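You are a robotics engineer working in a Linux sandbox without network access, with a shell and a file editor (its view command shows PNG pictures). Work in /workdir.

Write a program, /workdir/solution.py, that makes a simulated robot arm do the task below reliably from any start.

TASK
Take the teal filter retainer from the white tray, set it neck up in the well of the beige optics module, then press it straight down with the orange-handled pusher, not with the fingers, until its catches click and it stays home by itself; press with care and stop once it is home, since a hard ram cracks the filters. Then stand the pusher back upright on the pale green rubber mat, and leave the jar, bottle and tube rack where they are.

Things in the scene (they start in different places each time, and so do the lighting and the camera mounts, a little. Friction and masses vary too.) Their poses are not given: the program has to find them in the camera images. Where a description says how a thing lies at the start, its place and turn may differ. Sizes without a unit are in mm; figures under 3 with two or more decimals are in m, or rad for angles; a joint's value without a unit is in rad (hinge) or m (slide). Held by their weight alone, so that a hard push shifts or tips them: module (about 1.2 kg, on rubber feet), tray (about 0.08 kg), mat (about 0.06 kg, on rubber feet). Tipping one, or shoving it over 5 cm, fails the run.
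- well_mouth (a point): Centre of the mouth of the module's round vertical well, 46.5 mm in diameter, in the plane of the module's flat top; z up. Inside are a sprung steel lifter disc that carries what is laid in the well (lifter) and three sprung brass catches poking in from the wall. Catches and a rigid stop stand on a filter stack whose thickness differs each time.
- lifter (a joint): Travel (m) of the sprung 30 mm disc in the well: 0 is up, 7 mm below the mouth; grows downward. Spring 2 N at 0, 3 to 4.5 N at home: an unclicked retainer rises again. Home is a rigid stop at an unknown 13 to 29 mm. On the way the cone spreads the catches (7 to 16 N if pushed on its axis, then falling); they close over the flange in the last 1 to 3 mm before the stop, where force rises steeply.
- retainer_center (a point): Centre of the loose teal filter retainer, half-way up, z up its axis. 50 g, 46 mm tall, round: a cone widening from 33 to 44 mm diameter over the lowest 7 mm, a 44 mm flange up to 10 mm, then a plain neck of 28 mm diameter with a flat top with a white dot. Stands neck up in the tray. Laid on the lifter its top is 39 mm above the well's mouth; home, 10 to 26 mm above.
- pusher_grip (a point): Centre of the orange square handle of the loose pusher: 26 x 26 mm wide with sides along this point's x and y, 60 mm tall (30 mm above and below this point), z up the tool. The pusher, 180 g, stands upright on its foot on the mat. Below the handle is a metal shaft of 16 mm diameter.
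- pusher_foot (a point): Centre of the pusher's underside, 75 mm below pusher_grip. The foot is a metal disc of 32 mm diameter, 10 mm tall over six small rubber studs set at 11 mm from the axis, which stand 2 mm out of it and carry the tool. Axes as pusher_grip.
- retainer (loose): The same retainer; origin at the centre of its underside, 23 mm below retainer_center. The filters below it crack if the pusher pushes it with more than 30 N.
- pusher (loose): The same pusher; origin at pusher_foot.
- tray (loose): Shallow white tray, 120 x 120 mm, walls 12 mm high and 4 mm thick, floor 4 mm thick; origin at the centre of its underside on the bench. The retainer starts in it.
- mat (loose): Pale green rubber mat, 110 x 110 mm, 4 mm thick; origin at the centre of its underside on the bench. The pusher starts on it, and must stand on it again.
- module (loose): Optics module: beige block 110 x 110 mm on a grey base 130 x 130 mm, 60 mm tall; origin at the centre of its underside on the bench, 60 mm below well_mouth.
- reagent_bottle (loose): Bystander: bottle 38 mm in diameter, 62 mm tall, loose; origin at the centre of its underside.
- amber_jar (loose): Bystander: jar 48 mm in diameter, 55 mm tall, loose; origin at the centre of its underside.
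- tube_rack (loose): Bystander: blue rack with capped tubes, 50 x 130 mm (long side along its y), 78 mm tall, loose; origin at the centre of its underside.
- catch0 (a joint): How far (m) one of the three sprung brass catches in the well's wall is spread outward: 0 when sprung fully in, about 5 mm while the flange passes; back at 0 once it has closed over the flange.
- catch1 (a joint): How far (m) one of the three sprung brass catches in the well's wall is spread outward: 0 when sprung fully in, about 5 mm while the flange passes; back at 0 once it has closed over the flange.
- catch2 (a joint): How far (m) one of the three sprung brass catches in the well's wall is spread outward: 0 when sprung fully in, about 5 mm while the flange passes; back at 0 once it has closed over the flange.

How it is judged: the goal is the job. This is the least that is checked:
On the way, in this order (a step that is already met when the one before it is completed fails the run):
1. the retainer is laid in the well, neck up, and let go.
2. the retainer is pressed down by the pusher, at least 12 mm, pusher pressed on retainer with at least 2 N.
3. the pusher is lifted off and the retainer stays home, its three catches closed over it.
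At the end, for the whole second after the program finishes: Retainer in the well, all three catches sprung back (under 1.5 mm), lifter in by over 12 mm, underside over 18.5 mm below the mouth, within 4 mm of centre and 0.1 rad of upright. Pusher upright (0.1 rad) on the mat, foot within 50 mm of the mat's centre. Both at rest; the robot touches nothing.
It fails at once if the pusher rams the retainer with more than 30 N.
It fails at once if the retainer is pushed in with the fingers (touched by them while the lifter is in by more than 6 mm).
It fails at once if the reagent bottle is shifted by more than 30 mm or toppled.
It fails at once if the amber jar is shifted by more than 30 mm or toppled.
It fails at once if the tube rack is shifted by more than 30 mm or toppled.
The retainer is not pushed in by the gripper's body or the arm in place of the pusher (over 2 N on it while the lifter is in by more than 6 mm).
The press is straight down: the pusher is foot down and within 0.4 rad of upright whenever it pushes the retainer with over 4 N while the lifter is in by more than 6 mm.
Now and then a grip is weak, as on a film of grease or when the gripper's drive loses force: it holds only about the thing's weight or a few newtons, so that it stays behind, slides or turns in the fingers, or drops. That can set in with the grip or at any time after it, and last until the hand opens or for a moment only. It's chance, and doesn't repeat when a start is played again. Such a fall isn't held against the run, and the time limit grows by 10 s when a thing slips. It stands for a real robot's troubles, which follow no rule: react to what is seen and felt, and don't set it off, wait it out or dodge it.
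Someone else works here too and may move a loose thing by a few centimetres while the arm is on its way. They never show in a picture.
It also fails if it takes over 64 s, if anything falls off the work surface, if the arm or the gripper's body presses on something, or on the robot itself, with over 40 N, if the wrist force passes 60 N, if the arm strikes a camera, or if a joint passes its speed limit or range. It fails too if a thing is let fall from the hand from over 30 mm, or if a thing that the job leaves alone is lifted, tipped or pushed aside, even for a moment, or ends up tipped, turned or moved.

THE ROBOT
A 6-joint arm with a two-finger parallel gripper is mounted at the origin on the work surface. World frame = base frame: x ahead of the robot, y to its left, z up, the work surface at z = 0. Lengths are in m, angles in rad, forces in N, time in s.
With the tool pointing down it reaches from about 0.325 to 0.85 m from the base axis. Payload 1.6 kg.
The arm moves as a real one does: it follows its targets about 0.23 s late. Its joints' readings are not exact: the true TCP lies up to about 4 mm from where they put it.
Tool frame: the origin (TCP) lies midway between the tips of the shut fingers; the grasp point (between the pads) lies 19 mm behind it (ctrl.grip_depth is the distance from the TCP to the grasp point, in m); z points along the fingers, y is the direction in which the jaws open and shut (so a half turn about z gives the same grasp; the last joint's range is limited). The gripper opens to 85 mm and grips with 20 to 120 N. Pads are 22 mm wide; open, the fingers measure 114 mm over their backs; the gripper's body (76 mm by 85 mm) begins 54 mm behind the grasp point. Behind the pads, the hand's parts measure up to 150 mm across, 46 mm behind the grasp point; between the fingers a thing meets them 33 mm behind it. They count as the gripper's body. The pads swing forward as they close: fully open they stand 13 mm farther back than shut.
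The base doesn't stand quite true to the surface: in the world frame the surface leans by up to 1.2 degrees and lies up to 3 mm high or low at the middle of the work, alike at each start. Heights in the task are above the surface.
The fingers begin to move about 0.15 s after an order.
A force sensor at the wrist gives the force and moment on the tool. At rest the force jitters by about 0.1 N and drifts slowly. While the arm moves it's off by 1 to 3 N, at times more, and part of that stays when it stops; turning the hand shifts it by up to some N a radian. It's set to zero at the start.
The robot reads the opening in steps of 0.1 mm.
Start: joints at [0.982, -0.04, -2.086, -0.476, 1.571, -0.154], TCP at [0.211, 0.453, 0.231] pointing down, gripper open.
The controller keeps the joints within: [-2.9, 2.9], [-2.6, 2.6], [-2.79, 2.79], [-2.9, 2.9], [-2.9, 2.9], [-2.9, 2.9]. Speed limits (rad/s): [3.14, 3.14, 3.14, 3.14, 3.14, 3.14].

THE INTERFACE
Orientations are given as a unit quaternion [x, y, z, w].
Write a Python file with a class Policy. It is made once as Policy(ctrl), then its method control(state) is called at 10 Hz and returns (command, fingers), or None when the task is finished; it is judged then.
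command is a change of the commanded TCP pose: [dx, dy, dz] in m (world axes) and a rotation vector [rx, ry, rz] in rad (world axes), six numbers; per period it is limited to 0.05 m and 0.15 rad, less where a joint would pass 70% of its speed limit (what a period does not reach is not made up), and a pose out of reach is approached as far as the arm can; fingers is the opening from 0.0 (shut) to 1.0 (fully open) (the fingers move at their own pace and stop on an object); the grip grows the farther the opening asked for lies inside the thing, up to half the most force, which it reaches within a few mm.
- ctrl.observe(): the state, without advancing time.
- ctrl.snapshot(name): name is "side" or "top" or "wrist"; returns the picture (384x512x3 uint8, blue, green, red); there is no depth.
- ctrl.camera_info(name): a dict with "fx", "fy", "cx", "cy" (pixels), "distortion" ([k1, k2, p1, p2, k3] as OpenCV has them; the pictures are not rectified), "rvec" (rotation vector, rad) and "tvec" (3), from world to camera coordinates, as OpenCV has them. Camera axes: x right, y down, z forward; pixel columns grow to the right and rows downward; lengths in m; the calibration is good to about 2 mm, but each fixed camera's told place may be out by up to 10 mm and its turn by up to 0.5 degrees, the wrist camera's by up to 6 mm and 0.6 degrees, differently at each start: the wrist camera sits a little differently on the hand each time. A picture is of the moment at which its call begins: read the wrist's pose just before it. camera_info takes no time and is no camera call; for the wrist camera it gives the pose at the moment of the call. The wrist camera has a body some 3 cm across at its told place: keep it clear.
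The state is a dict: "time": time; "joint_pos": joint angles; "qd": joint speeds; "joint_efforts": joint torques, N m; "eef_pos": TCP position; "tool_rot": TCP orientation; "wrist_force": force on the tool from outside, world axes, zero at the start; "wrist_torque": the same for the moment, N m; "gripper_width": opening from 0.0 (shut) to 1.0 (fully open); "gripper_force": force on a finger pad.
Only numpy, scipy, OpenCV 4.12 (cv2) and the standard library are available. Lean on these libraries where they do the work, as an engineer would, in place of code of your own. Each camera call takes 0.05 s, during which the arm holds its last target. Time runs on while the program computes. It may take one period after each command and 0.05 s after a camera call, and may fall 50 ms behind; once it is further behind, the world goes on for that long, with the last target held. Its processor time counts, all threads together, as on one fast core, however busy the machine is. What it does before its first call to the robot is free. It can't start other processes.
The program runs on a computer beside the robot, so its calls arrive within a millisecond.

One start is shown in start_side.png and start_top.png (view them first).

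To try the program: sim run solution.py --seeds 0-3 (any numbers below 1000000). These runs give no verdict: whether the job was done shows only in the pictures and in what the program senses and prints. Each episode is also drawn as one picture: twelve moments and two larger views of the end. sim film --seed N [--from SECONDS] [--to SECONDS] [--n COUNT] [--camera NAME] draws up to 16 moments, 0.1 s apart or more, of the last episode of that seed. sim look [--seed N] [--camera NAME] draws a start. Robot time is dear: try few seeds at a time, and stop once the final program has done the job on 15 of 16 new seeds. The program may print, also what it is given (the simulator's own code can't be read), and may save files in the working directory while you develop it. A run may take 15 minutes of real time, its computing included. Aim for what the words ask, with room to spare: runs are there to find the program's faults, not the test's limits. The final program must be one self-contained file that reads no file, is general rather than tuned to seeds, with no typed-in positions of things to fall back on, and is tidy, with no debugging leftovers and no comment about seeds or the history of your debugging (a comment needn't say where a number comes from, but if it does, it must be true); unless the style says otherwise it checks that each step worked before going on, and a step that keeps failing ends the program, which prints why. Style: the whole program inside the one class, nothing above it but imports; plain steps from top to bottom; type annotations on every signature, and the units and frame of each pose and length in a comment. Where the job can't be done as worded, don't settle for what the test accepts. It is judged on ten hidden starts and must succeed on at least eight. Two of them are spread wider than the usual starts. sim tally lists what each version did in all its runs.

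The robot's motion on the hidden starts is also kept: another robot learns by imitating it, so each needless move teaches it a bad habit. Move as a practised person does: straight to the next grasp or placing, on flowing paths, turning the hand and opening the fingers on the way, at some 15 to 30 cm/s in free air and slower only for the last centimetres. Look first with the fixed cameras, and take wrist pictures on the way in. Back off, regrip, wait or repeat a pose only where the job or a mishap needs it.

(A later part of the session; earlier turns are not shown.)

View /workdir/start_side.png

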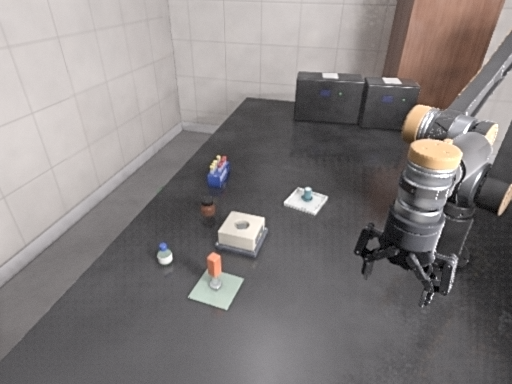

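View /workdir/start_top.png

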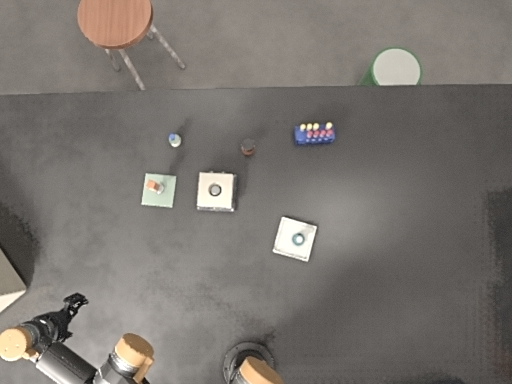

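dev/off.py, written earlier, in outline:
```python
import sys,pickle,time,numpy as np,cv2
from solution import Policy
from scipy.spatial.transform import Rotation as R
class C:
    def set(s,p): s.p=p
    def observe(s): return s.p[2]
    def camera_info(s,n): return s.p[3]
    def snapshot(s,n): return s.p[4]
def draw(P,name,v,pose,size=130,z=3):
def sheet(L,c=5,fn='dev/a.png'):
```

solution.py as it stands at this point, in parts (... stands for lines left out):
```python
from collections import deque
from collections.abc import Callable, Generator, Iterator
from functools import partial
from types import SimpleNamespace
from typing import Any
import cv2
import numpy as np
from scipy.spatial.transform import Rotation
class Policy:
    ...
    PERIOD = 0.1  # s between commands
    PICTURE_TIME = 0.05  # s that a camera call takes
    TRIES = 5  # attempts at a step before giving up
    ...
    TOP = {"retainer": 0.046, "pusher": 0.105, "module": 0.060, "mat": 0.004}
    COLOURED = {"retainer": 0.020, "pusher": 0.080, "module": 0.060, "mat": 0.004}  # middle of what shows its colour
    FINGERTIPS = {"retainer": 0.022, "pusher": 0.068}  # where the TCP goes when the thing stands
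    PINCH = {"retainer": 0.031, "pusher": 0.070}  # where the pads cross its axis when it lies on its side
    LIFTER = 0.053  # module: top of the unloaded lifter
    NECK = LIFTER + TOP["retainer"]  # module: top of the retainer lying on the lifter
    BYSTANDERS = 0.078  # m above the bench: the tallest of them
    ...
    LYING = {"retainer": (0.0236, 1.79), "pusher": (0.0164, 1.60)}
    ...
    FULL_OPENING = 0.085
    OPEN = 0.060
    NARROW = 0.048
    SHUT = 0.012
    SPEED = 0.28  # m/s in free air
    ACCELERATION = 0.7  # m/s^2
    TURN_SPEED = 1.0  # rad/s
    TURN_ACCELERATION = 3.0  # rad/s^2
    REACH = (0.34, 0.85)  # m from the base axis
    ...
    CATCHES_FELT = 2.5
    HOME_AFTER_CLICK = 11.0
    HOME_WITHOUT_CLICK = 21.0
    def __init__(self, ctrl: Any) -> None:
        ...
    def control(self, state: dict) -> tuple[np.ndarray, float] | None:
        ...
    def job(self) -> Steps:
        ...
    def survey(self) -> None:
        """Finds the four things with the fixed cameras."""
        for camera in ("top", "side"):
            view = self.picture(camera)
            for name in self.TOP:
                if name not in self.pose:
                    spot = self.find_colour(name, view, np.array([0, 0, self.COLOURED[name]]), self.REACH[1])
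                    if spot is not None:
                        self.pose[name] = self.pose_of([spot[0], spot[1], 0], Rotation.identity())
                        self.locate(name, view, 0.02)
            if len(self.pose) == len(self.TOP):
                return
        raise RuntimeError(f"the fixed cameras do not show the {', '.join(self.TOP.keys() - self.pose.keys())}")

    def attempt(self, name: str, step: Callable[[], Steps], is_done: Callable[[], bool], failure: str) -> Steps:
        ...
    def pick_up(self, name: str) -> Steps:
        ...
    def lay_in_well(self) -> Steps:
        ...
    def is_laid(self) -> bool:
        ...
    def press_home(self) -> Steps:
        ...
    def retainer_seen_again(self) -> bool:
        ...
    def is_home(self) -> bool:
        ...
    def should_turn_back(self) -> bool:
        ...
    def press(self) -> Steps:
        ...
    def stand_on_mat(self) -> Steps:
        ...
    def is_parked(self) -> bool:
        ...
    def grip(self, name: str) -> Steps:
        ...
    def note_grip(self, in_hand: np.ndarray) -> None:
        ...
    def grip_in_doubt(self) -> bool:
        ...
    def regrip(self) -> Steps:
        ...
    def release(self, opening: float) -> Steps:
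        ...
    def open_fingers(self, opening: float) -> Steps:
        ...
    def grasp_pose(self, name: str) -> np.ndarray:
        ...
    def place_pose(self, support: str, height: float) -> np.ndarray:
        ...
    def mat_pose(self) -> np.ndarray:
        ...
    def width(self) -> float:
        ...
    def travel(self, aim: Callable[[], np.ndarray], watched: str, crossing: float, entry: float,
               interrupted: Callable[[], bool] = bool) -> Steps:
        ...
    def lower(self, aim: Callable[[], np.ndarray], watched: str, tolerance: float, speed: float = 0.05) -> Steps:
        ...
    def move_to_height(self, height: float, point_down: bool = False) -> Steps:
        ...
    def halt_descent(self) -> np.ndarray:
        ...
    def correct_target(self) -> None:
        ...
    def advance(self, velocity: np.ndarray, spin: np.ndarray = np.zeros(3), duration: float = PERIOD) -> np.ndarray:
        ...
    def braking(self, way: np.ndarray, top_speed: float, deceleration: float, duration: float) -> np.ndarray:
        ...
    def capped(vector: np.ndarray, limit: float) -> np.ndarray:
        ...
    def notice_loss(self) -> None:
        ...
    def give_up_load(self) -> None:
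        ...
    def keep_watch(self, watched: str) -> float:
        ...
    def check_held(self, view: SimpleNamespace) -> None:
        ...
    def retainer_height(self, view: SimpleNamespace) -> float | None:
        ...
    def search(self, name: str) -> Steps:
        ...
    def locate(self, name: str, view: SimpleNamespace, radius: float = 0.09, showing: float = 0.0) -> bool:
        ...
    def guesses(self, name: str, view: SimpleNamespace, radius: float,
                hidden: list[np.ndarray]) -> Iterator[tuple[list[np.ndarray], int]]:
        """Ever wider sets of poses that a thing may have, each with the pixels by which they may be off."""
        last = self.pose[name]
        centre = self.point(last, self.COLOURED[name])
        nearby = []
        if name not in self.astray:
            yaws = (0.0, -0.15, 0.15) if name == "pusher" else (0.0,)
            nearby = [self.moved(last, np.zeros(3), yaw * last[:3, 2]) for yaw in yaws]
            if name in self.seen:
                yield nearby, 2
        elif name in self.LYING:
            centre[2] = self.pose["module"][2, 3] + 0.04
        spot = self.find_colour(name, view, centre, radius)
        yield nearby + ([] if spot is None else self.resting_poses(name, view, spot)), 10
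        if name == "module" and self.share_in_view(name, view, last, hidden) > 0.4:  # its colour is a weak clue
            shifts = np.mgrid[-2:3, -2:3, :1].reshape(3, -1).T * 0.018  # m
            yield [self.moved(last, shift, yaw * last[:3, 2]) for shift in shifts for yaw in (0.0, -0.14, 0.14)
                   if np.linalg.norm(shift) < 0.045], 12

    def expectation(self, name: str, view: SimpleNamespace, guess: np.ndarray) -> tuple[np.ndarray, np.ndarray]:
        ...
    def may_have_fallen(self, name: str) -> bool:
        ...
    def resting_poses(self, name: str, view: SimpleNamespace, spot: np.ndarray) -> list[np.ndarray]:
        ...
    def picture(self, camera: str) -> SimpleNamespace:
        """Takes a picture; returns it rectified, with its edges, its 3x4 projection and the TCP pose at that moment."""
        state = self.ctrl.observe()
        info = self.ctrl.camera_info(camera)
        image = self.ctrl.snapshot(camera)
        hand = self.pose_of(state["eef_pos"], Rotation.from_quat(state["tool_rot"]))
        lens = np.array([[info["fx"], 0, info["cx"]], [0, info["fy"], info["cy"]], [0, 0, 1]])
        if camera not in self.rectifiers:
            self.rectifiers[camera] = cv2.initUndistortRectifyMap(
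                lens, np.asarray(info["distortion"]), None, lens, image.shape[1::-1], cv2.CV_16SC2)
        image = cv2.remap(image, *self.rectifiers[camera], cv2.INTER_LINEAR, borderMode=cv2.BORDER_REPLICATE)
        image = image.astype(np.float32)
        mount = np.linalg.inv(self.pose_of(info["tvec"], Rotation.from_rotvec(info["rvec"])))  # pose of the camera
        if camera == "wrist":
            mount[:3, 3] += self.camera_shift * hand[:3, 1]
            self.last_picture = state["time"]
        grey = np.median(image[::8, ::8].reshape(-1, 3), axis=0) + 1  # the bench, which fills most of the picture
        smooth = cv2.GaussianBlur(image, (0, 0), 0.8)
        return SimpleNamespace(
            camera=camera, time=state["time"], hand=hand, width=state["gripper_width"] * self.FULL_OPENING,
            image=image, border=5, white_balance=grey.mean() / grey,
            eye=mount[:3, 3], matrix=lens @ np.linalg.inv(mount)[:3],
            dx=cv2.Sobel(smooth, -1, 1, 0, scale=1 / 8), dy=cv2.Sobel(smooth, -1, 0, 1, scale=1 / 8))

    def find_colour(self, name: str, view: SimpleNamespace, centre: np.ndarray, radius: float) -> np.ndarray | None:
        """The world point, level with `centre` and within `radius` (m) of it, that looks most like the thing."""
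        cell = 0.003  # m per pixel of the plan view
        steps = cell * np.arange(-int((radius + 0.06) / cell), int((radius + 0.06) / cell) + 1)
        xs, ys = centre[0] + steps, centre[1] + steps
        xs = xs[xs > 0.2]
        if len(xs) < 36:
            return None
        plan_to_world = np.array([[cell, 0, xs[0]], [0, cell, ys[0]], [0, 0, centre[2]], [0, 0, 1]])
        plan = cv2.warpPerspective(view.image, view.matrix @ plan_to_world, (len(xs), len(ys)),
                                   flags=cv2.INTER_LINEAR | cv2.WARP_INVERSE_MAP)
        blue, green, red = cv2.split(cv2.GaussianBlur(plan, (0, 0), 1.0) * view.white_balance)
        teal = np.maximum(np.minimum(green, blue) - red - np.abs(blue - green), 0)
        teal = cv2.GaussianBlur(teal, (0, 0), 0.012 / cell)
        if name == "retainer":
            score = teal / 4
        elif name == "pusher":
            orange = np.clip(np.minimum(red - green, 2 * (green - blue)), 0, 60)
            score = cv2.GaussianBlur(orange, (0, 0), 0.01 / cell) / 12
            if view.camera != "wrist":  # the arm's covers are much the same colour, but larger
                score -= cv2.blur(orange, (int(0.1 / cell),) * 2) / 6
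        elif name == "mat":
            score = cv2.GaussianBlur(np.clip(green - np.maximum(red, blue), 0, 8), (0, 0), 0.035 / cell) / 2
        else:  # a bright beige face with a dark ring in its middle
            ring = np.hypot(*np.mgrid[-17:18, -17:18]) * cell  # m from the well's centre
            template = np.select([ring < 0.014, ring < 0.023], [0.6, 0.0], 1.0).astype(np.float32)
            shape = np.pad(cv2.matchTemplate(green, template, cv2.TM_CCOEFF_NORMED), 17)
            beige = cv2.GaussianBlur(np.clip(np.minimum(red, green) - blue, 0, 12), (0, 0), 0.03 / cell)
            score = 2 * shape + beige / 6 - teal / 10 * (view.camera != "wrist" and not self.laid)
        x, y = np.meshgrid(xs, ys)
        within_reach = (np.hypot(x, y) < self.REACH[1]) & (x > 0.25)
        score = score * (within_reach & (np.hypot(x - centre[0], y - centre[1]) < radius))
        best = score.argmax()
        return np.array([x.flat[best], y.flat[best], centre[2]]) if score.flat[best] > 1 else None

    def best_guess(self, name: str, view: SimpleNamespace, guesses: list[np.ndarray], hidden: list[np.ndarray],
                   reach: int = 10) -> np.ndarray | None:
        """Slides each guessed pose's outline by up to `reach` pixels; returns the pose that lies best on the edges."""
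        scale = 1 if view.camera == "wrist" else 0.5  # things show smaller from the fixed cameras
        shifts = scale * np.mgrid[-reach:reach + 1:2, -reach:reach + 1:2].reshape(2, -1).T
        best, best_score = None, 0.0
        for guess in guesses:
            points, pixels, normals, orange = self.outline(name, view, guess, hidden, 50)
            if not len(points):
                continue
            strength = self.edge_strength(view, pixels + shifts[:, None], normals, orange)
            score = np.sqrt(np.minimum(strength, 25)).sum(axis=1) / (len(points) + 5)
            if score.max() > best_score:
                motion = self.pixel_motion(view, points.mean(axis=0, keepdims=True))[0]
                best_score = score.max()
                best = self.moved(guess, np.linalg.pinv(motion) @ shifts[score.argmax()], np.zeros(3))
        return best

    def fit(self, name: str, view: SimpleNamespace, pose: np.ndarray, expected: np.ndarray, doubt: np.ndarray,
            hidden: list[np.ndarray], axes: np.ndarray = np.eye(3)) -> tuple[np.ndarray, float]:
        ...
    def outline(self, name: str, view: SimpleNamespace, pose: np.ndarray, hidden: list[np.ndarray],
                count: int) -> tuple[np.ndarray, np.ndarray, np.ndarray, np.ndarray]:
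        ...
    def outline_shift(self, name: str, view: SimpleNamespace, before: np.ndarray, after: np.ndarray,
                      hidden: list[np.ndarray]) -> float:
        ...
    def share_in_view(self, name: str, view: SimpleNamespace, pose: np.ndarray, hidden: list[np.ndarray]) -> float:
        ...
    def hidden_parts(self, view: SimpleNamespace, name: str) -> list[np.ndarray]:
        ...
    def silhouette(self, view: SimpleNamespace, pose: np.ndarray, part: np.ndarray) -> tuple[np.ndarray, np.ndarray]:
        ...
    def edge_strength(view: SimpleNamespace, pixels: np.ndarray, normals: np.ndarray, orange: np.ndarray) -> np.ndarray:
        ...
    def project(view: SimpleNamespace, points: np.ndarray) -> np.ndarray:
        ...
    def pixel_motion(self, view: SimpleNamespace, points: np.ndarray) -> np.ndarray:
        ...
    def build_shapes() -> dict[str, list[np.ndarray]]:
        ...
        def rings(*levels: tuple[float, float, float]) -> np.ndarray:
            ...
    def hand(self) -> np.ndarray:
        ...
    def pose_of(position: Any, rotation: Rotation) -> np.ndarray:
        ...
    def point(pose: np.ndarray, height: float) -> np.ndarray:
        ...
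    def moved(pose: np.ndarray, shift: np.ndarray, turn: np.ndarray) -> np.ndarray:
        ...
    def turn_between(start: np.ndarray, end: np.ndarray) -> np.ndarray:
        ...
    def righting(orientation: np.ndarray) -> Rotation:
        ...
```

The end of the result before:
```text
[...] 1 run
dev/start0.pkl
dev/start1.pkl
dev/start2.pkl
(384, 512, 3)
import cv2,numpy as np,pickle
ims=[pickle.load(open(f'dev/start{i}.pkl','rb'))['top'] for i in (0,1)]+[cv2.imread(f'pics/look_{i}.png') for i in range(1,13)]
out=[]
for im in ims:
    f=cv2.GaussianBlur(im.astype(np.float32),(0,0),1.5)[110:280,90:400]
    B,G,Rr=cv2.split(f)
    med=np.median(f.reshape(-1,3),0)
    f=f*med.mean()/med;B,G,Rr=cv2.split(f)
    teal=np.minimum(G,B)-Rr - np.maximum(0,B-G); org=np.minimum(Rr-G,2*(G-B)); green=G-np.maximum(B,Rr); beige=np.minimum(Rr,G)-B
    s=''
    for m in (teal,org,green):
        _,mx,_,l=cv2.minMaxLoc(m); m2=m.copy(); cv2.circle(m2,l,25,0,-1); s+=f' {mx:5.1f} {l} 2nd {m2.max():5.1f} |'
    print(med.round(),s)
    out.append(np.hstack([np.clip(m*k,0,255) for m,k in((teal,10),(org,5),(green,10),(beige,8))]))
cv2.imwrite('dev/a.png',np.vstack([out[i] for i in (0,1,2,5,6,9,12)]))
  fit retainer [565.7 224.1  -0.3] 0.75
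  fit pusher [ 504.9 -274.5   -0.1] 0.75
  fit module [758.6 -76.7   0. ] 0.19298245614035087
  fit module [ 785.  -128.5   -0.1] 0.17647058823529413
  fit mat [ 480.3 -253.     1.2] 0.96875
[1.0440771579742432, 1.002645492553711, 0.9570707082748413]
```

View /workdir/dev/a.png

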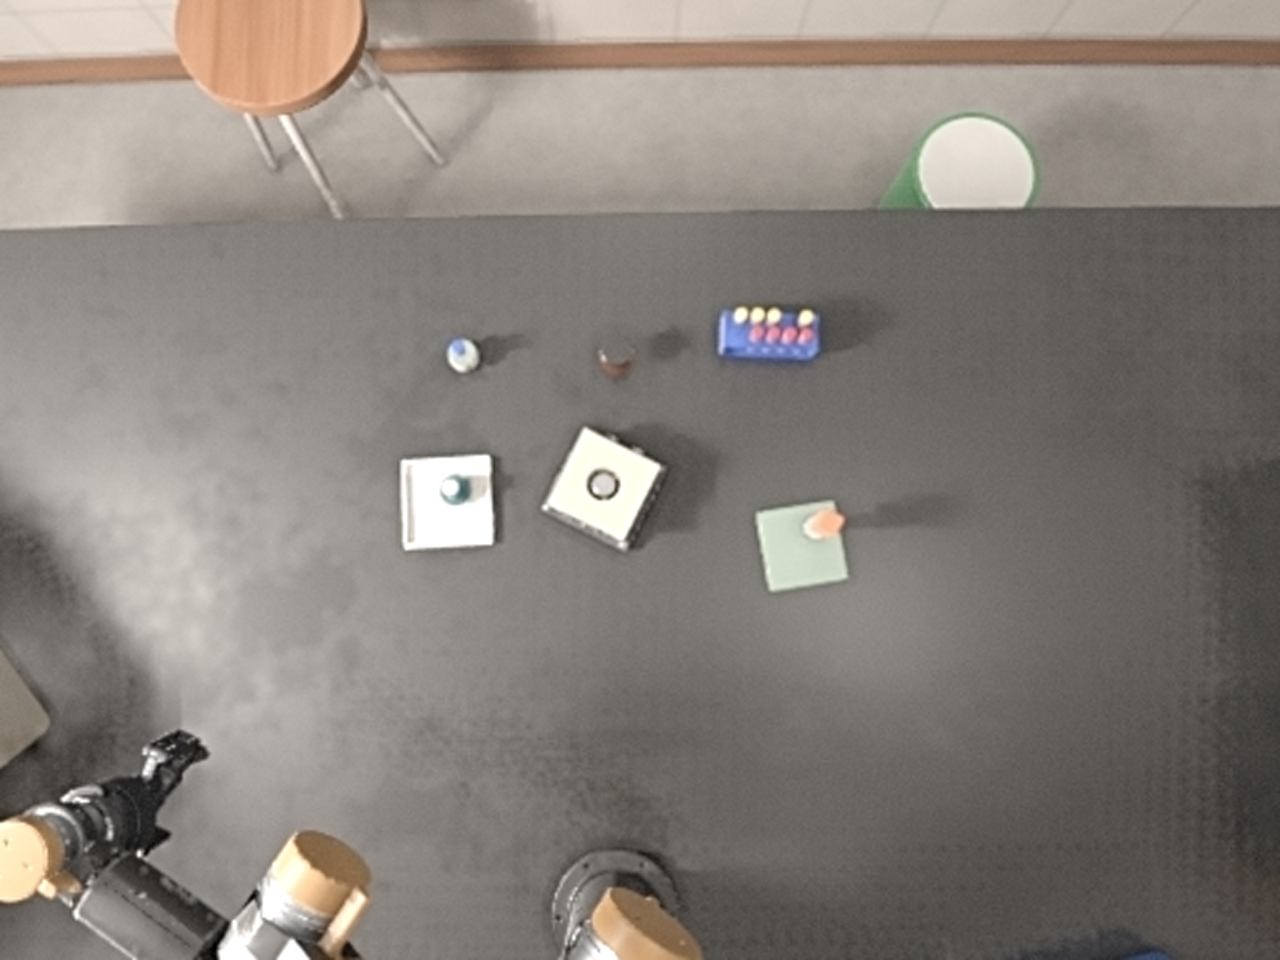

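```bash
cd /workdir && mkdir -p dev/looks && time (for s in $(seq 200 259); do for c in top side; do f=$(sim look --seed $s --camera $c | sed 's/picture: //'); mv $f dev/looks/${c}_$s.png; done; done); ls dev/looks | wc -l
```

```text
120

real	4m1.375s
user	0m4.762s
sys	0m1.361s
```

```bash
cd /workdir && cp solution.py dev/old.py && cat > dev/m9.py <<'E'
import sys;sys.path.insert(0,'dev')
from off import *
import old
d=pickle.load(open('dev/start2.pkl','rb'))
for s in [112,*range(200,260)]:
    row=f'{s}'
    for cam in ('top','side'):
        im=d[cam] if s==112 else cv2.imread(f'dev/looks/{cam}_{s}.png')
        c=C();c.set(('',cam,d['state'],d[cam+'_info'],im));P=old.Policy(c);v=P.picture(cam)
        of=P.fit
        def fit(*a):
            r=of(*a);P.m=max(P.m,r[1]);return r
        P.fit=fit
        for n in P.TOP:
            P.m=0;sp=P.find_colour(n,v,np.array([0,0,P.COLOURED[n]]),.85)
            if sp is None: row+=f' {n[:3]} none          ';continue
            P.pose[n]=P.pose_of([*sp[:2],0],R.identity());P.locate(n,v,.02)
            row+=f' {n[:3]} {P.pose[n][0,3]*1000:3.0f} {P.pose[n][1,3]*1000:4.0f} {P.m:.2f}{"*" if P.m<=.6 else " "}'
        row+=' |'
    print(row)
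E
python3 dev/m9.py
```

```text
112 ret 566  224 0.75  pus 505 -275 0.75  mod 753  -75 0.19* mat 480 -253 0.97  | ret 564  189 0.74  pus 497 -300 0.92  mod 327  618 0.00* mat 472 -270 0.98  |
200 ret 547  319 0.73  pus 586 -172 0.76  mod 482  174 0.80  mat 565 -143 1.00  | ret 615 -144 0.47* pus 617 -212 0.91  mod 261  672 0.00* mat none           |
201 ret 427  253 0.75  pus 549 -196 0.73  mod 542   -9 0.89  mat 516 -188 1.00  | ret 442  231 0.72  pus 561 -218 0.89  mod 345  618 0.00* mat 537 -203 0.80  |
202 ret 347 -323 0.77  pus 489  186 0.72  mod 457  -55 0.87  mat 477  178 1.00  | ret 381 -342 0.73  pus 498  142 0.87  mod 477  -69 0.74  mat 486  163 0.93  |
203 ret 413  231 0.77  pus 432  -82 1.00  mod 661  -53 0.78  mat 427 -101 1.00  | ret 436  186 0.71  pus 455 -125 0.97  mod 360  636 0.00* mat none           |
204 ret 351  273 0.74  pus 576 -137 0.95  mod 568   -0 0.91  mat 577 -163 1.00  | ret 375  226 0.68  pus 601 -204 0.83  mod 336  618 0.00* mat 605 -204 0.66  |
205 ret 599  156 0.76  pus 565 -263 0.81  mod 505  -45 0.87  mat 579 -253 1.00  | ret 620  128 0.65  pus 570 -249 0.86  mod 517  -49 0.67  mat 587 -237 0.85  |
206 ret 455 -272 0.77  pus 550  306 0.82  mod 591  -42 0.82  mat 554  314 1.00  | ret 468 -280 0.75  pus 546  284 0.81  mod 597  -52 0.76  mat 552  302 0.93  |
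207 ret 425 -271 0.77  pus 649  202 0.61  mod 536  -60 0.94  mat 632  218 1.00  | ret 630  231 0.23* pus 673  187 0.80  mod 324  603 0.00* mat none           |
208 ret 515 -219 0.83  pus 589  352 0.79  mod 512  121 0.90  mat 579  352 1.00  | ret 508 -195 0.71  pus 611  340 0.84  mod 521  131 0.72  mat 601  361 0.94  |
209 ret 502 -220 0.80  pus 521  212 0.70  mod 609   32 0.98  mat 507  193 1.00  | ret 548 -253 0.76  pus 560  144 0.82  mod 369  609 0.00* mat 672  -84 0.74  |
210 ret 579 -150 0.79  pus 528  347 0.83  mod 585   10 0.89  mat 539  344 1.00  | ret 549  378 0.25* pus 532  320 0.81  mod 330  651 0.00* mat none           |
211 ret 434  332 0.73  pus 558 -235 0.86  mod 525  -15 0.83  mat 543 -217 1.00  | ret 451  282 0.72  pus 598 -285 0.90  mod 294  594 0.00* mat 586 -251 0.83  |
212 ret 448 -274 0.75  pus 510  303 0.80  mod 586 -127 0.85  mat 520  310 1.00  | ret 466 -238 0.75  pus 526  284 0.73  mod 321  600 0.00* mat 602 -122 0.72  |
213 ret 381  260 0.74  pus 489 -360 0.79  mod 434   89 0.95  mat 493 -373 1.00  | ret 546 -354 0.51* pus none           mod 303  645 0.00* mat none           |
214 ret 483 -243 0.80  pus 439  366 0.93  mod 523   94 0.85  mat 457  344 0.98  | ret 462  354 0.31* pus 423  320 0.86  mod 330  603 0.00* mat none           |
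215 ret 510  214 0.77  pus 567 -337 0.71  mod 632   61 0.82  mat 579 -312 1.00  | ret 600 -270 0.30* pus none           mod 351  606 0.00* mat none           |
216 ret 430 -368 0.76  pus 483  340 0.80  mod 514   64 0.91  mat 492  364 1.00  | ret 516  411 0.26* pus 491  333 0.86  mod 456  627 0.00* mat none           |
217 ret 652 -134 0.78  pus 516  365 0.90  mod 584  156 0.84  mat 521  354 1.00  | ret 552  342 0.29* pus 524  307 0.83  mod 513  639 0.00* mat none           |
218 ret 513 -246 0.78  pus 499  250 0.79  mod 585   54 0.77  mat 521  229 0.96  | ret 553 -328 0.68  pus 516  177 0.84  mod 315  600 0.00* mat 544  175 0.94  |
219 ret 488 -184 0.81  pus 432  200 0.89  mod 675  105 0.77  mat 450  194 1.00  | ret 468  216 0.26* pus 427  185 0.67  mod 324  609 0.00* mat none           |
220 ret 438 -325 0.77  pus 573  324 0.87  mod 669   52 0.75  mat 548  318 0.97  | ret 522  315 0.21* pus 573  293 0.84  mod 456  627 0.00* mat none           |
221 ret 593  227 0.75  pus 534 -273 0.47* mod 502  -69 0.92  mat 544 -286 1.00  | ret 570 -276 0.48* pus 534 -285 0.86  mod 294  600 0.00* mat none           |
222 ret 493  350 0.73  pus 592 -205 0.87  mod 461   68 0.87  mat 611 -181 1.00  | ret 494  284 0.75  pus 606 -247 0.92  mod 264  729 0.00* mat 628 -223 1.00  |
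223 ret 415 -302 0.77  pus 652  278 0.78  mod 503   87 0.94  mat 643  249 0.94  | ret 449 -362 0.71  pus 658  217 0.88  mod 514   39 0.80  mat 648  210 0.95  |
224 ret 408  423 0.71  pus 511 -156 0.86  mod 578   48 0.87  mat 521 -155 1.00  | ret 525 -111 0.33* pus 525 -159 0.86  mod 279  591 0.00* mat none           |
225 ret 452  275 0.74  pus 523 -235 0.71  mod 474  -27 0.91  mat 528 -260 1.00  | ret 567 -228 0.42* pus 526 -232 0.70  mod 294  594 0.00* mat 792 -297 0.51* |
226 ret 496  235 0.75  pus 574 -220 0.82  mod 642   53 0.74  mat 549 -232 1.00  | ret 529  189 0.63  pus 625 -262 0.83  mod 684   17 0.74  mat 606 -259 0.94  |
227 ret 358 -226 0.80  pus 567  402 0.59* mod 489   11 0.97  mat 592  397 1.00  | ret 390 -260 0.68  pus 580  319 0.84  mod 511  -38 0.75  mat 605  332 0.94  |
228 ret 642  264 0.75  pus 559 -249 0.85  mod 774   -6 0.26* mat 554 -245 1.00  | ret 561 -183 0.36* pus 596 -224 0.89  mod 279  591 0.00* mat none           |
229 ret 397  366 0.73  pus 530 -303 0.92  mod 511   99 0.90  mat 547 -304 1.00  | ret 609 -279 0.32* pus 571 -311 0.88  mod 528  642 0.00* mat none           |
230 ret 594 -339 0.76  pus 395  377 0.76  mod 561  115 0.83  mat 380  364 0.93  | ret 640 -359 0.73  pus 438  360 0.77  mod 327  615 0.00* mat 595   96 0.70  |
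231 ret 491 -150 0.84  pus 575  209 0.82  mod 532   36 0.87  mat 549  224 1.00  | ret 534  231 0.21* pus 581  192 0.89  mod 279  591 0.00* mat none           |
232 ret 464  321 0.73  pus 408 -258 0.87  mod 644   43 0.78  mat 398 -268 1.00  | ret 494  284 0.69  pus 431 -268 0.91  mod 669   12 0.65  mat 421 -278 0.99  |
233 ret 371  361 0.72  pus 547 -200 0.71  mod 450  -66 0.93  mat 532 -219 1.00  | ret 587 -208 0.64  pus 590 -233 0.94  mod 327  621 0.00* mat none           |
234 ret 383 -155 0.84  pus 623  339 0.81  mod 568  -40 0.87  mat 605  345 1.00  | ret 564  309 0.24* pus 613  262 0.83  mod 318  615 0.00* mat none           |
235 ret 573 -329 0.76  pus 497  188 0.77  mod 529 -151 0.89  mat 481  176 1.00  | ret 635 -334 0.75  pus 524  166 0.85  mod 366  609 0.00* mat 516  175 0.93  |
236 ret 592  325 0.72  pus 547 -171 0.84  mod 542   42 0.97  mat 525 -142 1.00  | ret 597  265 0.69  pus 566 -251 0.86  mod 557  -19 0.91  mat 551 -216 0.88  |
237 ret 520  258 0.75  pus 461 -331 0.90  mod 523  -41 0.87  mat 457 -337 1.00  | ret 557  220 0.72  pus 479 -342 0.83  mod 513  639 0.00* mat none           |
238 ret 510  267 0.73  pus 423 -340 0.96  mod 536   11 0.87  mat 432 -315 0.94  | ret 499  239 0.68  pus 425 -383 0.93  mod 420  630 0.00* mat 432 -340 0.98  |
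239 ret 499  375 0.72  pus 576 -122 0.71  mod 436   97 0.87  mat 558 -135 1.00  | ret 512  327 0.66  pus 699  102 0.24* mod 454   60 0.71  mat 585 -163 1.00  |
240 ret 584  356 0.73  pus 444 -141 0.88  mod 534   52 0.86  mat 437 -158 1.00  | ret 565  320 0.67  pus 441 -184 0.83  mod 524   23 0.71  mat 433 -184 1.00  |
241 ret 570 -240 0.79  pus 500  339 0.80  mod 434   19 0.89  mat 516  325 0.98  | ret 559 -290 0.71  pus 507  284 0.78  mod 430  -15 0.77  mat 523  287 0.94  |
242 ret 534  245 0.75  pus 638 -288 0.72  mod 465   35 0.90  mat 620 -298 1.00  | ret 603 -249 0.40* pus 643 -266 0.84  mod 528  642 0.00* mat none           |
243 ret 543  178 0.76  pus 595 -342 0.72  mod 468   -2 0.90  mat 602 -334 1.00  | ret 556  152 0.71  pus 599 -348 0.89  mod 276  723 0.00* mat 614 -340 0.98  |
244 ret 503 -256 0.76  pus 491  361 0.84  mod 556  111 0.98  mat 513  359 1.00  | ret 528  342 0.26* pus 495  298 0.83  mod 318  606 0.00* mat none           |
245 ret 457  361 0.73  pus 352 -312 0.96  mod 547  146 0.80  mat 354 -317 1.00  | ret 490  314 0.66  pus 393 -351 0.89  mod 264  588 0.00* mat 398 -345 1.00  |
246 ret 435 -162 0.89  pus 495  329 0.74  mod 649  127 0.78  mat 491  343 1.00  | ret 513  348 0.30* pus 501  289 0.87  mod 264  588 0.00* mat none           |
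247 ret 539  138 0.81  pus 411 -257 0.77  mod 619  -62 0.82  mat 423 -266 1.00  | ret 571  133 0.75  pus 442 -201 0.81  mod 276  717 0.00* mat none           |
248 ret 545  270 0.73  pus 563 -157 0.70  mod 677   -1 0.76  mat 569 -148 1.00  | ret 597  -99 0.32* pus 590 -165 0.89  mod 456  627 0.00* mat none           |
249 ret 478  315 0.74  pus 385 -322 0.98  mod 675   42 0.81  mat 391 -329 1.00  | ret 408 -261 0.43* pus 405 -310 0.77  mod 330  606 0.00* mat none           |
250 ret 438  277 0.74  pus 605 -187 0.91  mod 522   27 0.89  mat 626 -173 1.00  | ret 465  230 0.76  pus 640 -242 0.85  mod 306  600 0.00* mat 573  -63 0.51* |
251 ret 524 -227 0.79  pus 538  241 0.75  mod 596  -14 0.89  mat 547  266 1.00  | ret 525  279 0.37* pus 541  221 0.83  mod 312  618 0.00* mat none           |
252 ret 562 -131 0.81  pus 387  378 0.60* mod 577   87 0.92  mat 385  380 1.00  | ret 566 -154 0.69  pus 390  347 0.82  mod 582   64 0.72  mat 392  353 0.92  |
253 ret 506 -150 0.86  pus 564  218 0.92  mod 511   37 0.87  mat 552  247 1.00  | ret 597  243 0.26* pus 576  196 0.75  mod 264  588 0.00* mat 572  225 1.00  |
254 ret 610  358 0.72  pus 590 -311 0.94  mod 600  -68 0.84  mat 573 -294 0.94  | ret 617  326 0.70  pus 607 -314 0.88  mod 333  618 0.00* mat 622 -153 0.75  |
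255 ret 352 -305 0.77  pus 601  269 0.91  mod 534  -37 0.93  mat 596  250 0.94  | ret 395 -302 0.70  pus 624  240 0.79  mod 306  606 0.00* mat 587 -116 0.79  |
256 ret 579 -269 0.76  pus 548  335 0.68  mod 499  159 0.96  mat 568  338 1.00  | ret 592 -339 0.74  pus 575  252 0.78  mod 519   96 0.81  mat 591  278 0.95  |
257 ret 560  191 0.78  pus 528 -350 0.77  mod 686   37 0.77  mat 526 -336 1.00  | ret 573  146 0.67  pus 553 -334 0.89  mod 309  609 0.00* mat 711  -21 0.58* |
258 ret 551 -298 0.76  pus 459  321 0.80  mod 672  -18 0.25* mat 468  334 1.00  | ret 513  342 0.20* pus 474  304 0.74  mod 264  588 0.00* mat none           |
259 ret 480  272 0.75  pus 385 -406 0.80  mod 614  -40 0.87  mat 401 -384 0.94  | ret 426 -306 0.40* pus 732   33 0.35* mod 291  594 0.00* mat none           |
```

```bash
cd /workdir && python3 - <<'E'
s=open('solution.py').read()
def rep(a,b):
    global s
    assert s.count(a)==1,a
    s=s.replace(a,b)
rep('''                if name not in self.pose:
                    spot = self.find_colour(name, view, np.array([0, 0, self.COLOURED[name]]), self.REACH[1])
                    if spot is not None:
                        self.pose[name] = self.pose_of([spot[0], spot[1], 0], Rotation.identity())
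                        self.locate(name, view, 0.02)
''','''                if name in self.pose:
                    continue
                for spot in self.find_colour(name, view, np.array([0, 0, self.COLOURED[name]]), self.REACH[1]):
                    self.pose[name] = self.pose_of([spot[0], spot[1], 0], Rotation.identity())
                    if self.locate(name, view, 0.02) or name != "module":  # its colour alone is too weak a clue
                        break
                    del self.pose[name]
''')
rep('''        spot = self.find_colour(name, view, centre, radius)
        yield nearby + ([] if spot is None else self.resting_poses(name, view, spot)), 10
''','''        spots = self.find_colour(name, view, centre, radius)
        yield nearby + [pose for spot in spots for pose in self.resting_poses(name, view, spot)], 10
''')
rep('''        grey = np.median(image[::8, ::8].reshape(-1, 3), axis=0) + 1  # the bench, which fills most of the picture
''','''        bench = image[::8, ::8] if camera == "wrist" else image[160:320:4, 160:350:4]  # where it fills most of the view
        grey = np.median(bench.reshape(-1, 3), axis=0) + 1
''')
a=s.index('    def find_colour');b=s.index('    def best_guess')
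s=s[:a]+'''    def find_colour(self, name: str, view: SimpleNamespace, centre: np.ndarray, radius: float) -> list[np.ndarray]:
        """World points, level with `centre` and within `radius` (m) of it, that look like the thing; best first."""
        cell = 0.003  # m per pixel of the plan view
        steps = cell * np.arange(-int((radius + 0.06) / cell), int((radius + 0.06) / cell) + 1)
        xs, ys = centre[0] + steps, centre[1] + steps
        xs = xs[xs > 0.2]
        if len(xs) < 36:
            return []
        plan_to_world = np.array([[cell, 0, xs[0]], [0, cell, ys[0]], [0, 0, centre[2]], [0, 0, 1]])
        plan = cv2.warpPerspective(view.image, view.matrix @ plan_to_world, (len(xs), len(ys)),
                                   flags=cv2.INTER_LINEAR | cv2.WARP_INVERSE_MAP)
        blue, green, red = cv2.split(cv2.GaussianBlur(plan, (0, 0), 1.0) * view.white_balance)
        teal = np.maximum(np.minimum(green, blue) - red - np.abs(blue - green), 0)
        teal = cv2.GaussianBlur(teal, (0, 0), 0.012 / cell)
        orange = np.clip(np.minimum(red - green, 2 * (green - blue)), 0, 60)
        if name == "retainer":
            score = teal / 4
        elif name == "pusher":
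            score = cv2.GaussianBlur(orange, (0, 0), 0.01 / cell) / 12
            if view.camera != "wrist":  # the arm's covers are much the same colour, but larger
                score -= cv2.blur(orange, (int(0.1 / cell),) * 2) / 6
        elif name == "mat":
            score = cv2.GaussianBlur(np.clip(green - np.maximum(red, blue), 0, 8), (0, 0), 0.035 / cell) / 2
        else:  # a bright face with a dark ring in its middle, beige unless the light washes it out
            ring = np.hypot(*np.mgrid[-13:14, -13:14]) * cell  # m from the well's centre
            template = np.select([ring < 0.014, ring < 0.023], [0.6, 0.0], 1.0).astype(np.float32)
            contrast = cv2.matchTemplate(green, template, cv2.TM_CCOEFF) / (template.var() * template.size)
            shape = cv2.matchTemplate(green, template, cv2.TM_CCOEFF_NORMED) * np.clip(contrast / 50, 0, 1)
            beige = np.clip(np.minimum(red, green) - blue - 2 * orange, 0, 12)
            score = 2.5 * np.pad(shape, 13) + cv2.GaussianBlur(beige, (0, 0), 0.03 / cell) / 8
            score -= teal / 10 * (view.camera != "wrist" and not self.laid)
        x, y = np.meshgrid(xs, ys)
        within_reach = (np.hypot(x, y) < self.REACH[1]) & (x > 0.25)
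        score = score * (within_reach & (np.hypot(x - centre[0], y - centre[1]) < radius))
        spots = []
        while score.max() > 1 and len(spots) < (3 if name == "module" and view.camera != "wrist" else 1):
            spots.append(np.array([x.flat[score.argmax()], y.flat[score.argmax()], centre[2]]))
            score[np.hypot(x - spots[-1][0], y - spots[-1][1]) < 0.06] = 0
        return spots

'''+s[b:]
open('solution.py','w').write(s)
E
cat > dev/m9.py <<'E'
import sys;sys.path.insert(0,'dev')
from off import *
import solution,inspect,textwrap
src=textwrap.dedent(inspect.getsource(Policy.find_colour)).replace("spots = []\n","spots = [];self.sc=[]\n").replace("        spots.append","        self.sc.append(score.max());spots.append")
ns=dict(vars(solution));exec(src,ns);Policy.find_colour=ns['find_colour']
d=pickle.load(open('dev/start2.pkl','rb'))
for s in [112,*range(200,260)]:
    row=f'{s}'
    for cam in ('top','side'):
        im=d[cam] if s==112 else cv2.imread(f'dev/looks/{cam}_{s}.png')
        c=C();c.set(('',cam,d['state'],d[cam+'_info'],im));P=Policy(c);v=P.picture(cam)
        of=P.fit
        def fit(*a):
            r=of(*a);P.m=max(P.m,r[1]);return r
        P.fit=fit
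        for n in P.TOP:
            P.m=0;sp=P.find_colour(n,v,np.array([0,0,P.COLOURED[n]]),.85);sc=list(P.sc)
            if not sp: row+=f' {n[:1]} none             ';continue
            for k,p in enumerate(sp):
                P.m=0;P.pose[n]=P.pose_of([*p[:2],0],R.identity())
                if P.locate(n,v,.02):break
            row+=f' {n[:1]} {P.pose[n][0,3]*1000:3.0f} {P.pose[n][1,3]*1000:4.0f} {P.m:.2f}{"*" if P.m<=.6 else " "}{sc[k]:.1f}'
            if n=='module': row+=f' #{k} ({sc[1] if len(sc)>1 else 0:.1f})'
        row+=' |'
    print(row)
E
python3 dev/m9.py
```

```text
112 r 566  224 0.75 3.2 p 505 -275 0.75 2.0 m 562   15 0.90 2.4 #0 (0.0) m 480 -253 0.97 3.0 | r 564  189 0.74 7.1 p 497 -301 0.92 1.3 m 559   -9 0.67 2.6 #0 (1.1) m 472 -270 0.98 3.4 |
200 r 547  319 0.73 2.7 p 586 -172 0.76 2.2 m 482  174 0.80 3.0 #0 (1.3) m 565 -143 1.00 3.0 | r 551  261 0.69 4.7 p 617 -211 0.91 1.5 m 493  121 0.82 2.8 #0 (1.2) m 598 -180 0.98 3.2 |
201 r 427  253 0.75 2.7 p 549 -196 0.73 2.0 m 542   -9 0.89 2.7 #0 (1.2) m 516 -188 1.00 2.8 | r 442  231 0.72 4.4 p 561 -218 0.88 1.2 m 562  -30 0.91 2.3 #0 (1.3) m 537 -203 0.80 3.1 |
202 r 347 -323 0.77 3.4 p 489  186 0.72 2.0 m 457  -55 0.87 2.8 #0 (0.0) m 477  178 1.00 2.7 | r 381 -342 0.73 5.7 p 498  142 0.87 1.8 m 477  -69 0.74 2.4 #0 (1.1) m 486  163 0.93 3.0 |
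203 r 413  231 0.77 2.7 p 432  -82 1.00 1.7 m 661  -53 0.78 2.8 #0 (0.0) m 427 -101 1.00 2.7 | r 436  186 0.71 6.8 p 455 -125 0.97 1.4 m 685  -99 0.63 2.4 #0 (1.1) m 449 -131 0.95 2.9 |
204 r 351  273 0.74 2.4 p 576 -137 0.95 2.3 m 568   -0 0.91 2.5 #0 (1.2) m 577 -163 1.00 2.5 | r 375  226 0.68 5.2 p 600 -203 0.82 1.4 m 593  -55 0.74 2.2 #0 (0.0) m 588 -244 0.62 2.1 |
205 r 599  156 0.76 2.7 p 565 -263 0.81 2.1 m 505  -45 0.87 2.5 #0 (0.0) m 579 -253 1.00 2.6 | r 620  128 0.65 6.3 p 570 -248 0.86 1.4 m 517  -49 0.67 2.2 #0 (1.3) m 587 -238 0.85 3.1 |
206 r 455 -272 0.77 2.7 p 550  306 0.82 1.8 m 591  -42 0.82 2.7 #0 (1.1) m 554  314 1.00 2.5 | r 468 -280 0.75 5.1 p 546  284 0.81 1.8 m 596  -52 0.77 2.6 #0 (0.0) m 552  302 0.93 3.2 |
207 r 425 -271 0.77 3.0 p 649  202 0.61 1.8 m 536  -60 0.94 2.6 #0 (0.0) m 632  218 1.00 2.6 | r 456 -243 0.75 4.2 p 673  186 0.81 1.6 m 567  -48 0.87 2.6 #0 (0.0) m 665  228 1.00 3.0 |
208 r 515 -219 0.83 3.0 p 589  352 0.79 1.2 m 512  121 0.90 2.2 #0 (0.0) m 579  352 1.00 2.8 | r 508 -195 0.71 5.3 p 611  340 0.84 1.8 m 521  131 0.72 2.3 #0 (0.0) m 601  361 0.94 3.1 |
209 r 502 -220 0.80 2.6 p 521  212 0.70 1.8 m 609   32 0.98 2.7 #0 (1.1) m 507  193 1.00 2.7 | r 548 -253 0.76 3.6 p 560  144 0.82 1.3 m 654  -20 0.79 2.7 #0 (1.2) m 553  143 0.94 2.9 |
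210 r 579 -150 0.79 3.1 p 528  347 0.83 1.7 m 585   10 0.89 2.7 #0 (1.4) m 539  344 1.00 2.6 | r 592 -156 0.77 4.5 p 532  320 0.81 1.8 m 597   -0 0.81 2.4 #0 (0.0) m 542  330 0.94 2.9 |
211 r 434  332 0.73 2.9 p 558 -235 0.86 2.4 m 525  -15 0.83 2.6 #0 (1.4) m 543 -217 1.00 2.7 | r 451  282 0.72 5.7 p 708  117 0.27*1.3 m 559  -61 0.72 2.5 #0 (1.2) m 587 -253 0.83 3.4 |
212 r 448 -274 0.75 3.3 p 510  303 0.80 1.9 m 586 -127 0.85 2.6 #0 (1.1) m 520  310 1.00 2.4 | r 466 -238 0.75 5.0 p 526  285 0.75 1.9 m 601 -112 0.89 2.5 #0 (1.5) m 537  302 0.94 2.9 |
213 r 381  260 0.74 2.1 p 489 -360 0.79 2.2 m 434   89 0.95 2.5 #0 (0.0) m 493 -373 1.00 2.3 | r 410  217 0.75 4.7 p 552 -413 0.87 1.2 m 472   47 0.77 2.4 #0 (1.0) m 555 -409 0.96 3.2 |
214 r 483 -243 0.80 2.3 p 439  366 0.93 1.6 m 523   94 0.85 2.7 #0 (1.2) m 457  344 0.98 2.9 | r 498 -237 0.71 4.9 p 423  320 0.86 1.7 m 521   76 0.76 2.2 #0 (0.0) m 443  314 0.94 2.6 |
215 r 510  214 0.77 3.3 p 567 -337 0.71 2.1 m 632   61 0.82 2.8 #0 (1.1) m 579 -312 1.00 2.7 | r 521  196 0.72 4.4 p 574 -322 0.82 1.1 m 643   44 0.88 2.2 #0 (0.0) m 589 -301 0.98 3.2 |
216 r 430 -368 0.76 4.2 p 483  340 0.80 1.7 m 514   64 0.91 2.5 #0 (0.0) m 492  364 1.00 2.2 | r 454 -333 0.69 6.1 p 491  333 0.85 1.9 m 529   71 0.87 2.9 #0 (1.2) m 499  368 0.98 3.3 |
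217 r 652 -134 0.78 2.8 p 516  365 0.90 1.5 m 584  156 0.84 2.9 #0 (1.2) m 521  354 1.00 2.6 | r 672 -176 0.71 5.4 p 524  307 0.83 1.9 m 598  112 0.87 2.4 #0 (1.0) m 531  308 0.94 2.8 |
218 r 513 -246 0.78 2.8 p 499  250 0.79 1.6 m 585   54 0.77 3.0 #0 (1.3) m 521  229 0.96 2.9 | r 553 -328 0.68 4.9 p 517  177 0.83 1.7 m 614  -10 0.77 2.1 #0 (0.0) m 544  175 0.95 2.7 |
219 r 488 -184 0.81 2.4 p 432  200 0.89 1.8 m 675  105 0.77 2.5 #0 (1.2) m 450  194 1.00 2.5 | r 497 -161 0.71 5.3 p 427  184 0.71 1.8 m 670  100 0.85 2.8 #0 (1.1) m 446  179 0.93 2.9 |
220 r 438 -325 0.77 3.0 p 573  324 0.87 1.8 m 669   52 0.75 2.8 #0 (1.1) m 548  318 0.97 2.9 | r 435 -322 0.71 6.0 p 573  293 0.84 1.9 m 667   35 0.88 2.8 #0 (1.2) m 548  305 0.92 3.2 |
221 r 593  227 0.75 2.2 p 534 -273 0.47*2.0 m 502  -69 0.92 2.8 #0 (1.1) m 544 -286 1.00 2.4 | r 587  178 0.71 2.5 p 532 -278 0.78 1.2 m 499  -96 0.75 2.3 #0 (0.0) m 545 -289 0.94 3.1 |
222 r 493  350 0.73 2.1 p 592 -205 0.87 2.3 m 461   68 0.87 3.0 #0 (1.2) m 611 -181 1.00 2.8 | r 494  284 0.76 5.8 p 606 -247 0.92 1.4 m 471   15 0.87 2.6 #0 (1.0) m 628 -223 1.00 3.4 |
223 r 415 -302 0.77 3.0 p 652  278 0.78 2.1 m 503   87 0.94 2.7 #0 (1.0) m 643  249 0.94 3.0 | r 449 -362 0.71 5.0 p 658  218 0.88 1.7 m 514   39 0.80 3.1 #0 (1.3) m 648  210 0.95 2.9 |
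224 r 408  423 0.71 2.8 p 511 -156 0.86 2.1 m 578   48 0.87 2.9 #0 (0.0) m 521 -155 1.00 2.6 | r 422  382 0.81 4.9 p 525 -157 0.85 1.5 m 593   28 0.75 2.9 #0 (1.3) m 537 -160 0.91 3.3 |
225 r 452  275 0.74 2.3 p 523 -236 0.71 2.1 m 474  -27 0.91 2.6 #0 (1.1) m 528 -260 1.00 2.5 | r 457  242 0.76 5.2 p 528 -231 0.67 1.4 m 481  -45 0.75 2.9 #0 (1.3) m 537 -258 0.91 2.8 |
226 r 496  235 0.75 2.9 p 574 -220 0.82 2.3 m 642   53 0.74 3.1 #0 (1.3) m 549 -232 1.00 2.9 | r 529  189 0.63 6.6 p 625 -262 0.83 1.5 m 684   17 0.74 2.6 #0 (1.1) m 606 -260 0.94 3.4 |
227 r 358 -226 0.80 2.4 p 567  402 0.59*2.2 m 489   11 0.97 3.0 #0 (1.1) m 592  397 1.00 2.9 | r 390 -260 0.68 2.6 p 580  319 0.84 1.8 m 511  -38 0.75 2.5 #0 (1.0) m 605  332 0.94 2.8 |
228 r 642  264 0.75 3.3 p 559 -249 0.85 2.2 m 605   39 0.88 2.7 #0 (1.2) m 554 -245 1.00 2.6 | r 655  269 0.67 4.9 p 595 -220 0.89 1.3 m 629   49 0.74 2.8 #0 (0.0) m 593 -224 0.97 3.2 |
229 r 397  366 0.73 3.5 p 530 -303 0.92 2.1 m 511   99 0.90 2.8 #0 (0.0) m 547 -304 1.00 2.5 | r 418  332 0.67 6.3 p 571 -311 0.89 1.3 m 543   71 0.69 2.2 #0 (1.1) m 591 -310 0.98 3.1 |
230 r 594 -339 0.76 3.5 p 395  377 0.76 1.9 m 561  115 0.83 2.8 #0 (1.2) m 380  364 0.93 2.8 | r 640 -359 0.74 6.0 p 438  360 0.78 2.0 m 607   98 0.83 2.8 #0 (1.1) m 425  352 0.94 2.6 |
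231 r 491 -150 0.84 2.5 p 575  209 0.82 1.6 m 532   36 0.87 2.9 #0 (1.1) m 549  224 1.00 3.0 | r 511 -170 0.69 4.8 p 580  196 0.84 1.5 m 545   19 0.78 1.9 #0 (1.1) m 558  205 0.99 3.2 |
232 r 464  321 0.73 3.2 p 408 -258 0.87 2.1 m 644   43 0.78 3.0 #0 (0.0) m 398 -268 1.00 2.5 | r 494  284 0.69 5.7 p 431 -268 0.91 1.5 m 670   12 0.65 1.8 #0 (0.0) m 421 -278 0.99 3.1 |
233 r 371  362 0.72 3.1 p 547 -200 0.71 2.5 m 450  -66 0.93 2.9 #0 (1.2) m 532 -219 1.00 2.7 | r 405  322 0.70 5.4 p 589 -228 0.93 1.5 m 498  -98 0.80 2.2 #0 (1.0) m 590 -250 0.74 2.8 |
234 r 383 -155 0.84 2.8 p 623  339 0.81 1.7 m 568  -40 0.87 2.7 #0 (1.1) m 605  345 1.00 2.7 | r 388 -192 0.71 4.9 p 610  267 0.77 1.8 m 565  -80 0.76 2.4 #0 (1.3) m 595  281 0.95 3.0 |
235 r 573 -329 0.76 3.8 p 497  188 0.77 1.8 m 529 -151 0.89 2.7 #0 (1.0) m 481  176 1.00 2.8 | r 635 -334 0.75 6.1 p 524  166 0.85 1.7 m 578 -154 0.76 2.3 #0 (1.1) m 516  175 0.93 3.0 |
236 r 592  325 0.72 2.3 p 547 -171 0.84 1.9 m 542   42 0.97 2.4 #0 (0.0) m 525 -142 1.00 2.9 | r 597  265 0.69 5.2 p 566 -250 0.85 1.4 m 557  -19 0.91 3.0 #0 (1.2) m 551 -217 0.86 3.3 |
237 r 520  258 0.75 3.1 p 461 -331 0.90 2.2 m 523  -41 0.87 2.9 #0 (0.0) m 457 -337 1.00 2.4 | r 557  220 0.72 6.1 p 479 -342 0.77 1.3 m 550  -68 0.87 2.3 #0 (0.0) m 482 -342 0.99 3.0 |
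238 r 510  267 0.73 3.0 p 423 -340 0.96 2.1 m 536   11 0.87 2.8 #0 (1.2) m 432 -315 0.94 2.9 | r 499  239 0.68 5.5 p 425 -383 0.95 1.2 m 530  -17 0.70 2.0 #0 (0.0) m 432 -341 0.98 3.4 |
239 r 499  375 0.72 3.7 p 576 -122 0.71 1.9 m 436   97 0.87 3.2 #0 (1.1) m 558 -135 1.00 2.8 | r 512  327 0.66 6.0 p 699  102 0.24*1.4 m 454   60 0.71 2.2 #0 (1.1) m 585 -163 1.00 2.9 |
240 r 584  356 0.73 3.3 p 444 -141 0.88 2.0 m 534   52 0.86 3.0 #0 (1.3) m 437 -158 1.00 2.6 | r 565  320 0.67 6.3 p 441 -184 0.83 1.5 m 524   23 0.71 2.2 #0 (1.2) m 433 -184 1.00 3.0 |
241 r 570 -240 0.79 3.4 p 500  339 0.80 1.7 m 434   19 0.89 2.5 #0 (1.0) m 516  325 0.98 2.8 | r 559 -290 0.71 5.7 p 507  284 0.78 1.8 m 430  -15 0.78 2.5 #0 (1.1) m 523  287 0.94 2.7 |
242 r 534  245 0.75 2.3 p 638 -288 0.72 2.3 m 465   35 0.90 2.9 #0 (1.3) m 620 -298 1.00 2.6 | r 532  218 0.73 5.1 p 643 -266 0.83 1.5 m 471   19 0.78 2.0 #0 (0.0) m 636 -281 0.99 3.1 |
243 r 543  178 0.76 3.1 p 595 -342 0.72 2.2 m 468   -2 0.90 3.0 #0 (1.2) m 602 -334 1.00 2.6 | r 556  152 0.71 5.9 p 599 -348 0.90 1.3 m 480  -20 0.83 2.2 #0 (1.2) m 614 -340 0.98 3.3 |
244 r 503 -256 0.76 3.2 p 491  361 0.84 1.5 m 556  111 0.98 3.0 #0 (1.1) m 513  359 1.00 2.7 | r 527 -295 0.71 5.3 p 495  298 0.84 2.0 m 568   67 0.86 2.8 #0 (0.0) m 518  306 0.92 2.9 |
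245 r 457  361 0.73 2.1 p 352 -312 0.96 2.3 m 547  146 0.80 2.7 #0 (0.0) m 354 -317 1.00 2.3 | r 490  314 0.66 6.3 p 393 -350 0.89 1.4 m 582  103 0.74 3.1 #0 (1.1) m 398 -345 1.00 3.3 |
246 r 435 -162 0.89 2.7 p 495  329 0.74 1.8 m 649  127 0.78 3.0 #0 (1.3) m 491  343 1.00 2.4 | r 450 -181 0.70 5.4 p 501  289 0.87 1.9 m 665   95 0.86 3.0 #0 (1.2) m 496  315 0.95 3.0 |
247 r 539  138 0.81 2.9 p 411 -257 0.77 2.3 m 619  -62 0.82 2.8 #0 (0.0) m 423 -266 1.00 2.4 | r 571  133 0.75 6.2 p 442 -199 0.83 1.5 m 648  -51 0.68 1.7 #0 (0.0) m 458 -221 0.98 3.0 |
248 r 545  270 0.73 2.1 p 563 -157 0.70 2.2 m 677   -1 0.76 2.5 #0 (0.0) m 569 -149 1.00 2.5 | r 568  253 0.77 6.1 p 777  162 0.21*1.3 m 705  -10 0.86 2.9 #0 (1.5) m 596 -146 0.95 3.3 |
249 r 478  315 0.74 2.2 p 385 -322 0.98 2.2 m 675   42 0.81 2.8 #0 (0.0) m 391 -329 1.00 2.4 | r 512  288 0.69 4.5 p 405 -311 0.76 1.4 m 712   10 0.73 2.4 #0 (0.0) m 415 -322 0.98 3.2 |
250 r 438  277 0.74 2.4 p 605 -187 0.91 2.3 m 522   27 0.89 2.7 #0 (1.0) m 626 -173 1.00 2.7 | r 465  229 0.76 5.5 p 638 -237 0.77 1.3 m 551  -17 0.76 2.9 #0 (1.2) m 660 -216 1.00 3.4 |
251 r 524 -227 0.79 2.7 p 538  241 0.75 1.7 m 596  -14 0.89 2.7 #0 (1.3) m 547  266 1.00 2.5 | r 542 -235 0.75 6.0 p 541  222 0.84 1.8 m 608  -22 0.63 2.3 #0 (1.4) m 551  261 1.00 3.3 |
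252 r 562 -131 0.81 3.2 p 387  378 0.60*1.2 m 577   87 0.92 3.0 #0 (0.0) m 385  380 1.00 2.5 | r 566 -154 0.69 6.7 p 390  347 0.82 2.2 m 582   64 0.72 2.6 #0 (1.5) m 392  353 0.92 2.9 |
253 r 506 -150 0.86 2.0 p 564  218 0.92 1.7 m 511   37 0.87 2.6 #0 (1.4) m 552  247 1.00 2.7 | r 507 -146 0.66 5.0 p 576  196 0.75 1.7 m 518   29 0.81 1.9 #0 (1.0) m 571  225 1.00 3.2 |
254 r 610  358 0.72 2.7 p 590 -311 0.94 2.2 m 600  -68 0.83 2.6 #0 (1.2) m 573 -294 0.94 2.9 | r 617  326 0.70 4.9 p 607 -314 0.89 1.3 m 613  -82 0.77 1.8 #0 (0.0) m 594 -291 0.94 3.3 |
255 r 352 -305 0.77 4.3 p 601  269 0.91 1.5 m 534  -37 0.93 2.8 #0 (1.1) m 596  250 0.94 2.8 | r 395 -301 0.72 5.3 p 624  240 0.78 1.7 m 566  -47 0.82 2.5 #0 (1.1) m 621  232 0.94 2.7 |
256 r 579 -269 0.76 4.0 p 548  335 0.68 1.4 m 499  159 0.96 3.0 #0 (1.3) m 568  338 1.00 2.5 | r 592 -339 0.75 5.4 p 575  252 0.78 1.9 m 519   96 0.81 2.9 #0 (1.3) m 591  278 0.95 3.0 |
257 r 560  191 0.78 2.2 p 528 -350 0.77 2.2 m 686   37 0.77 2.6 #0 (1.1) m 526 -336 1.00 2.5 | r 573  147 0.67 4.9 p 552 -332 0.91 1.1 m 704    6 0.87 1.8 #0 (0.0) m 558 -330 0.99 3.1 |
258 r 551 -298 0.76 3.1 p 459  321 0.80 2.1 m 495  -45 0.83 2.4 #0 (0.0) m 469  334 1.00 2.3 | r 599 -310 0.71 6.2 p 475  303 0.73 1.7 m 526  -50 0.67 2.6 #0 (1.1) m 488  320 0.95 3.0 |
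259 r 480  272 0.75 2.3 p 385 -406 0.80 2.3 m 614  -40 0.87 2.8 #0 (1.1) m 401 -384 0.94 2.9 | r 494  272 0.75 5.8 p 427 -382 0.88 1.2 m 640  -31 0.85 3.1 #0 (1.3) m 438 -354 0.98 3.3 |
```

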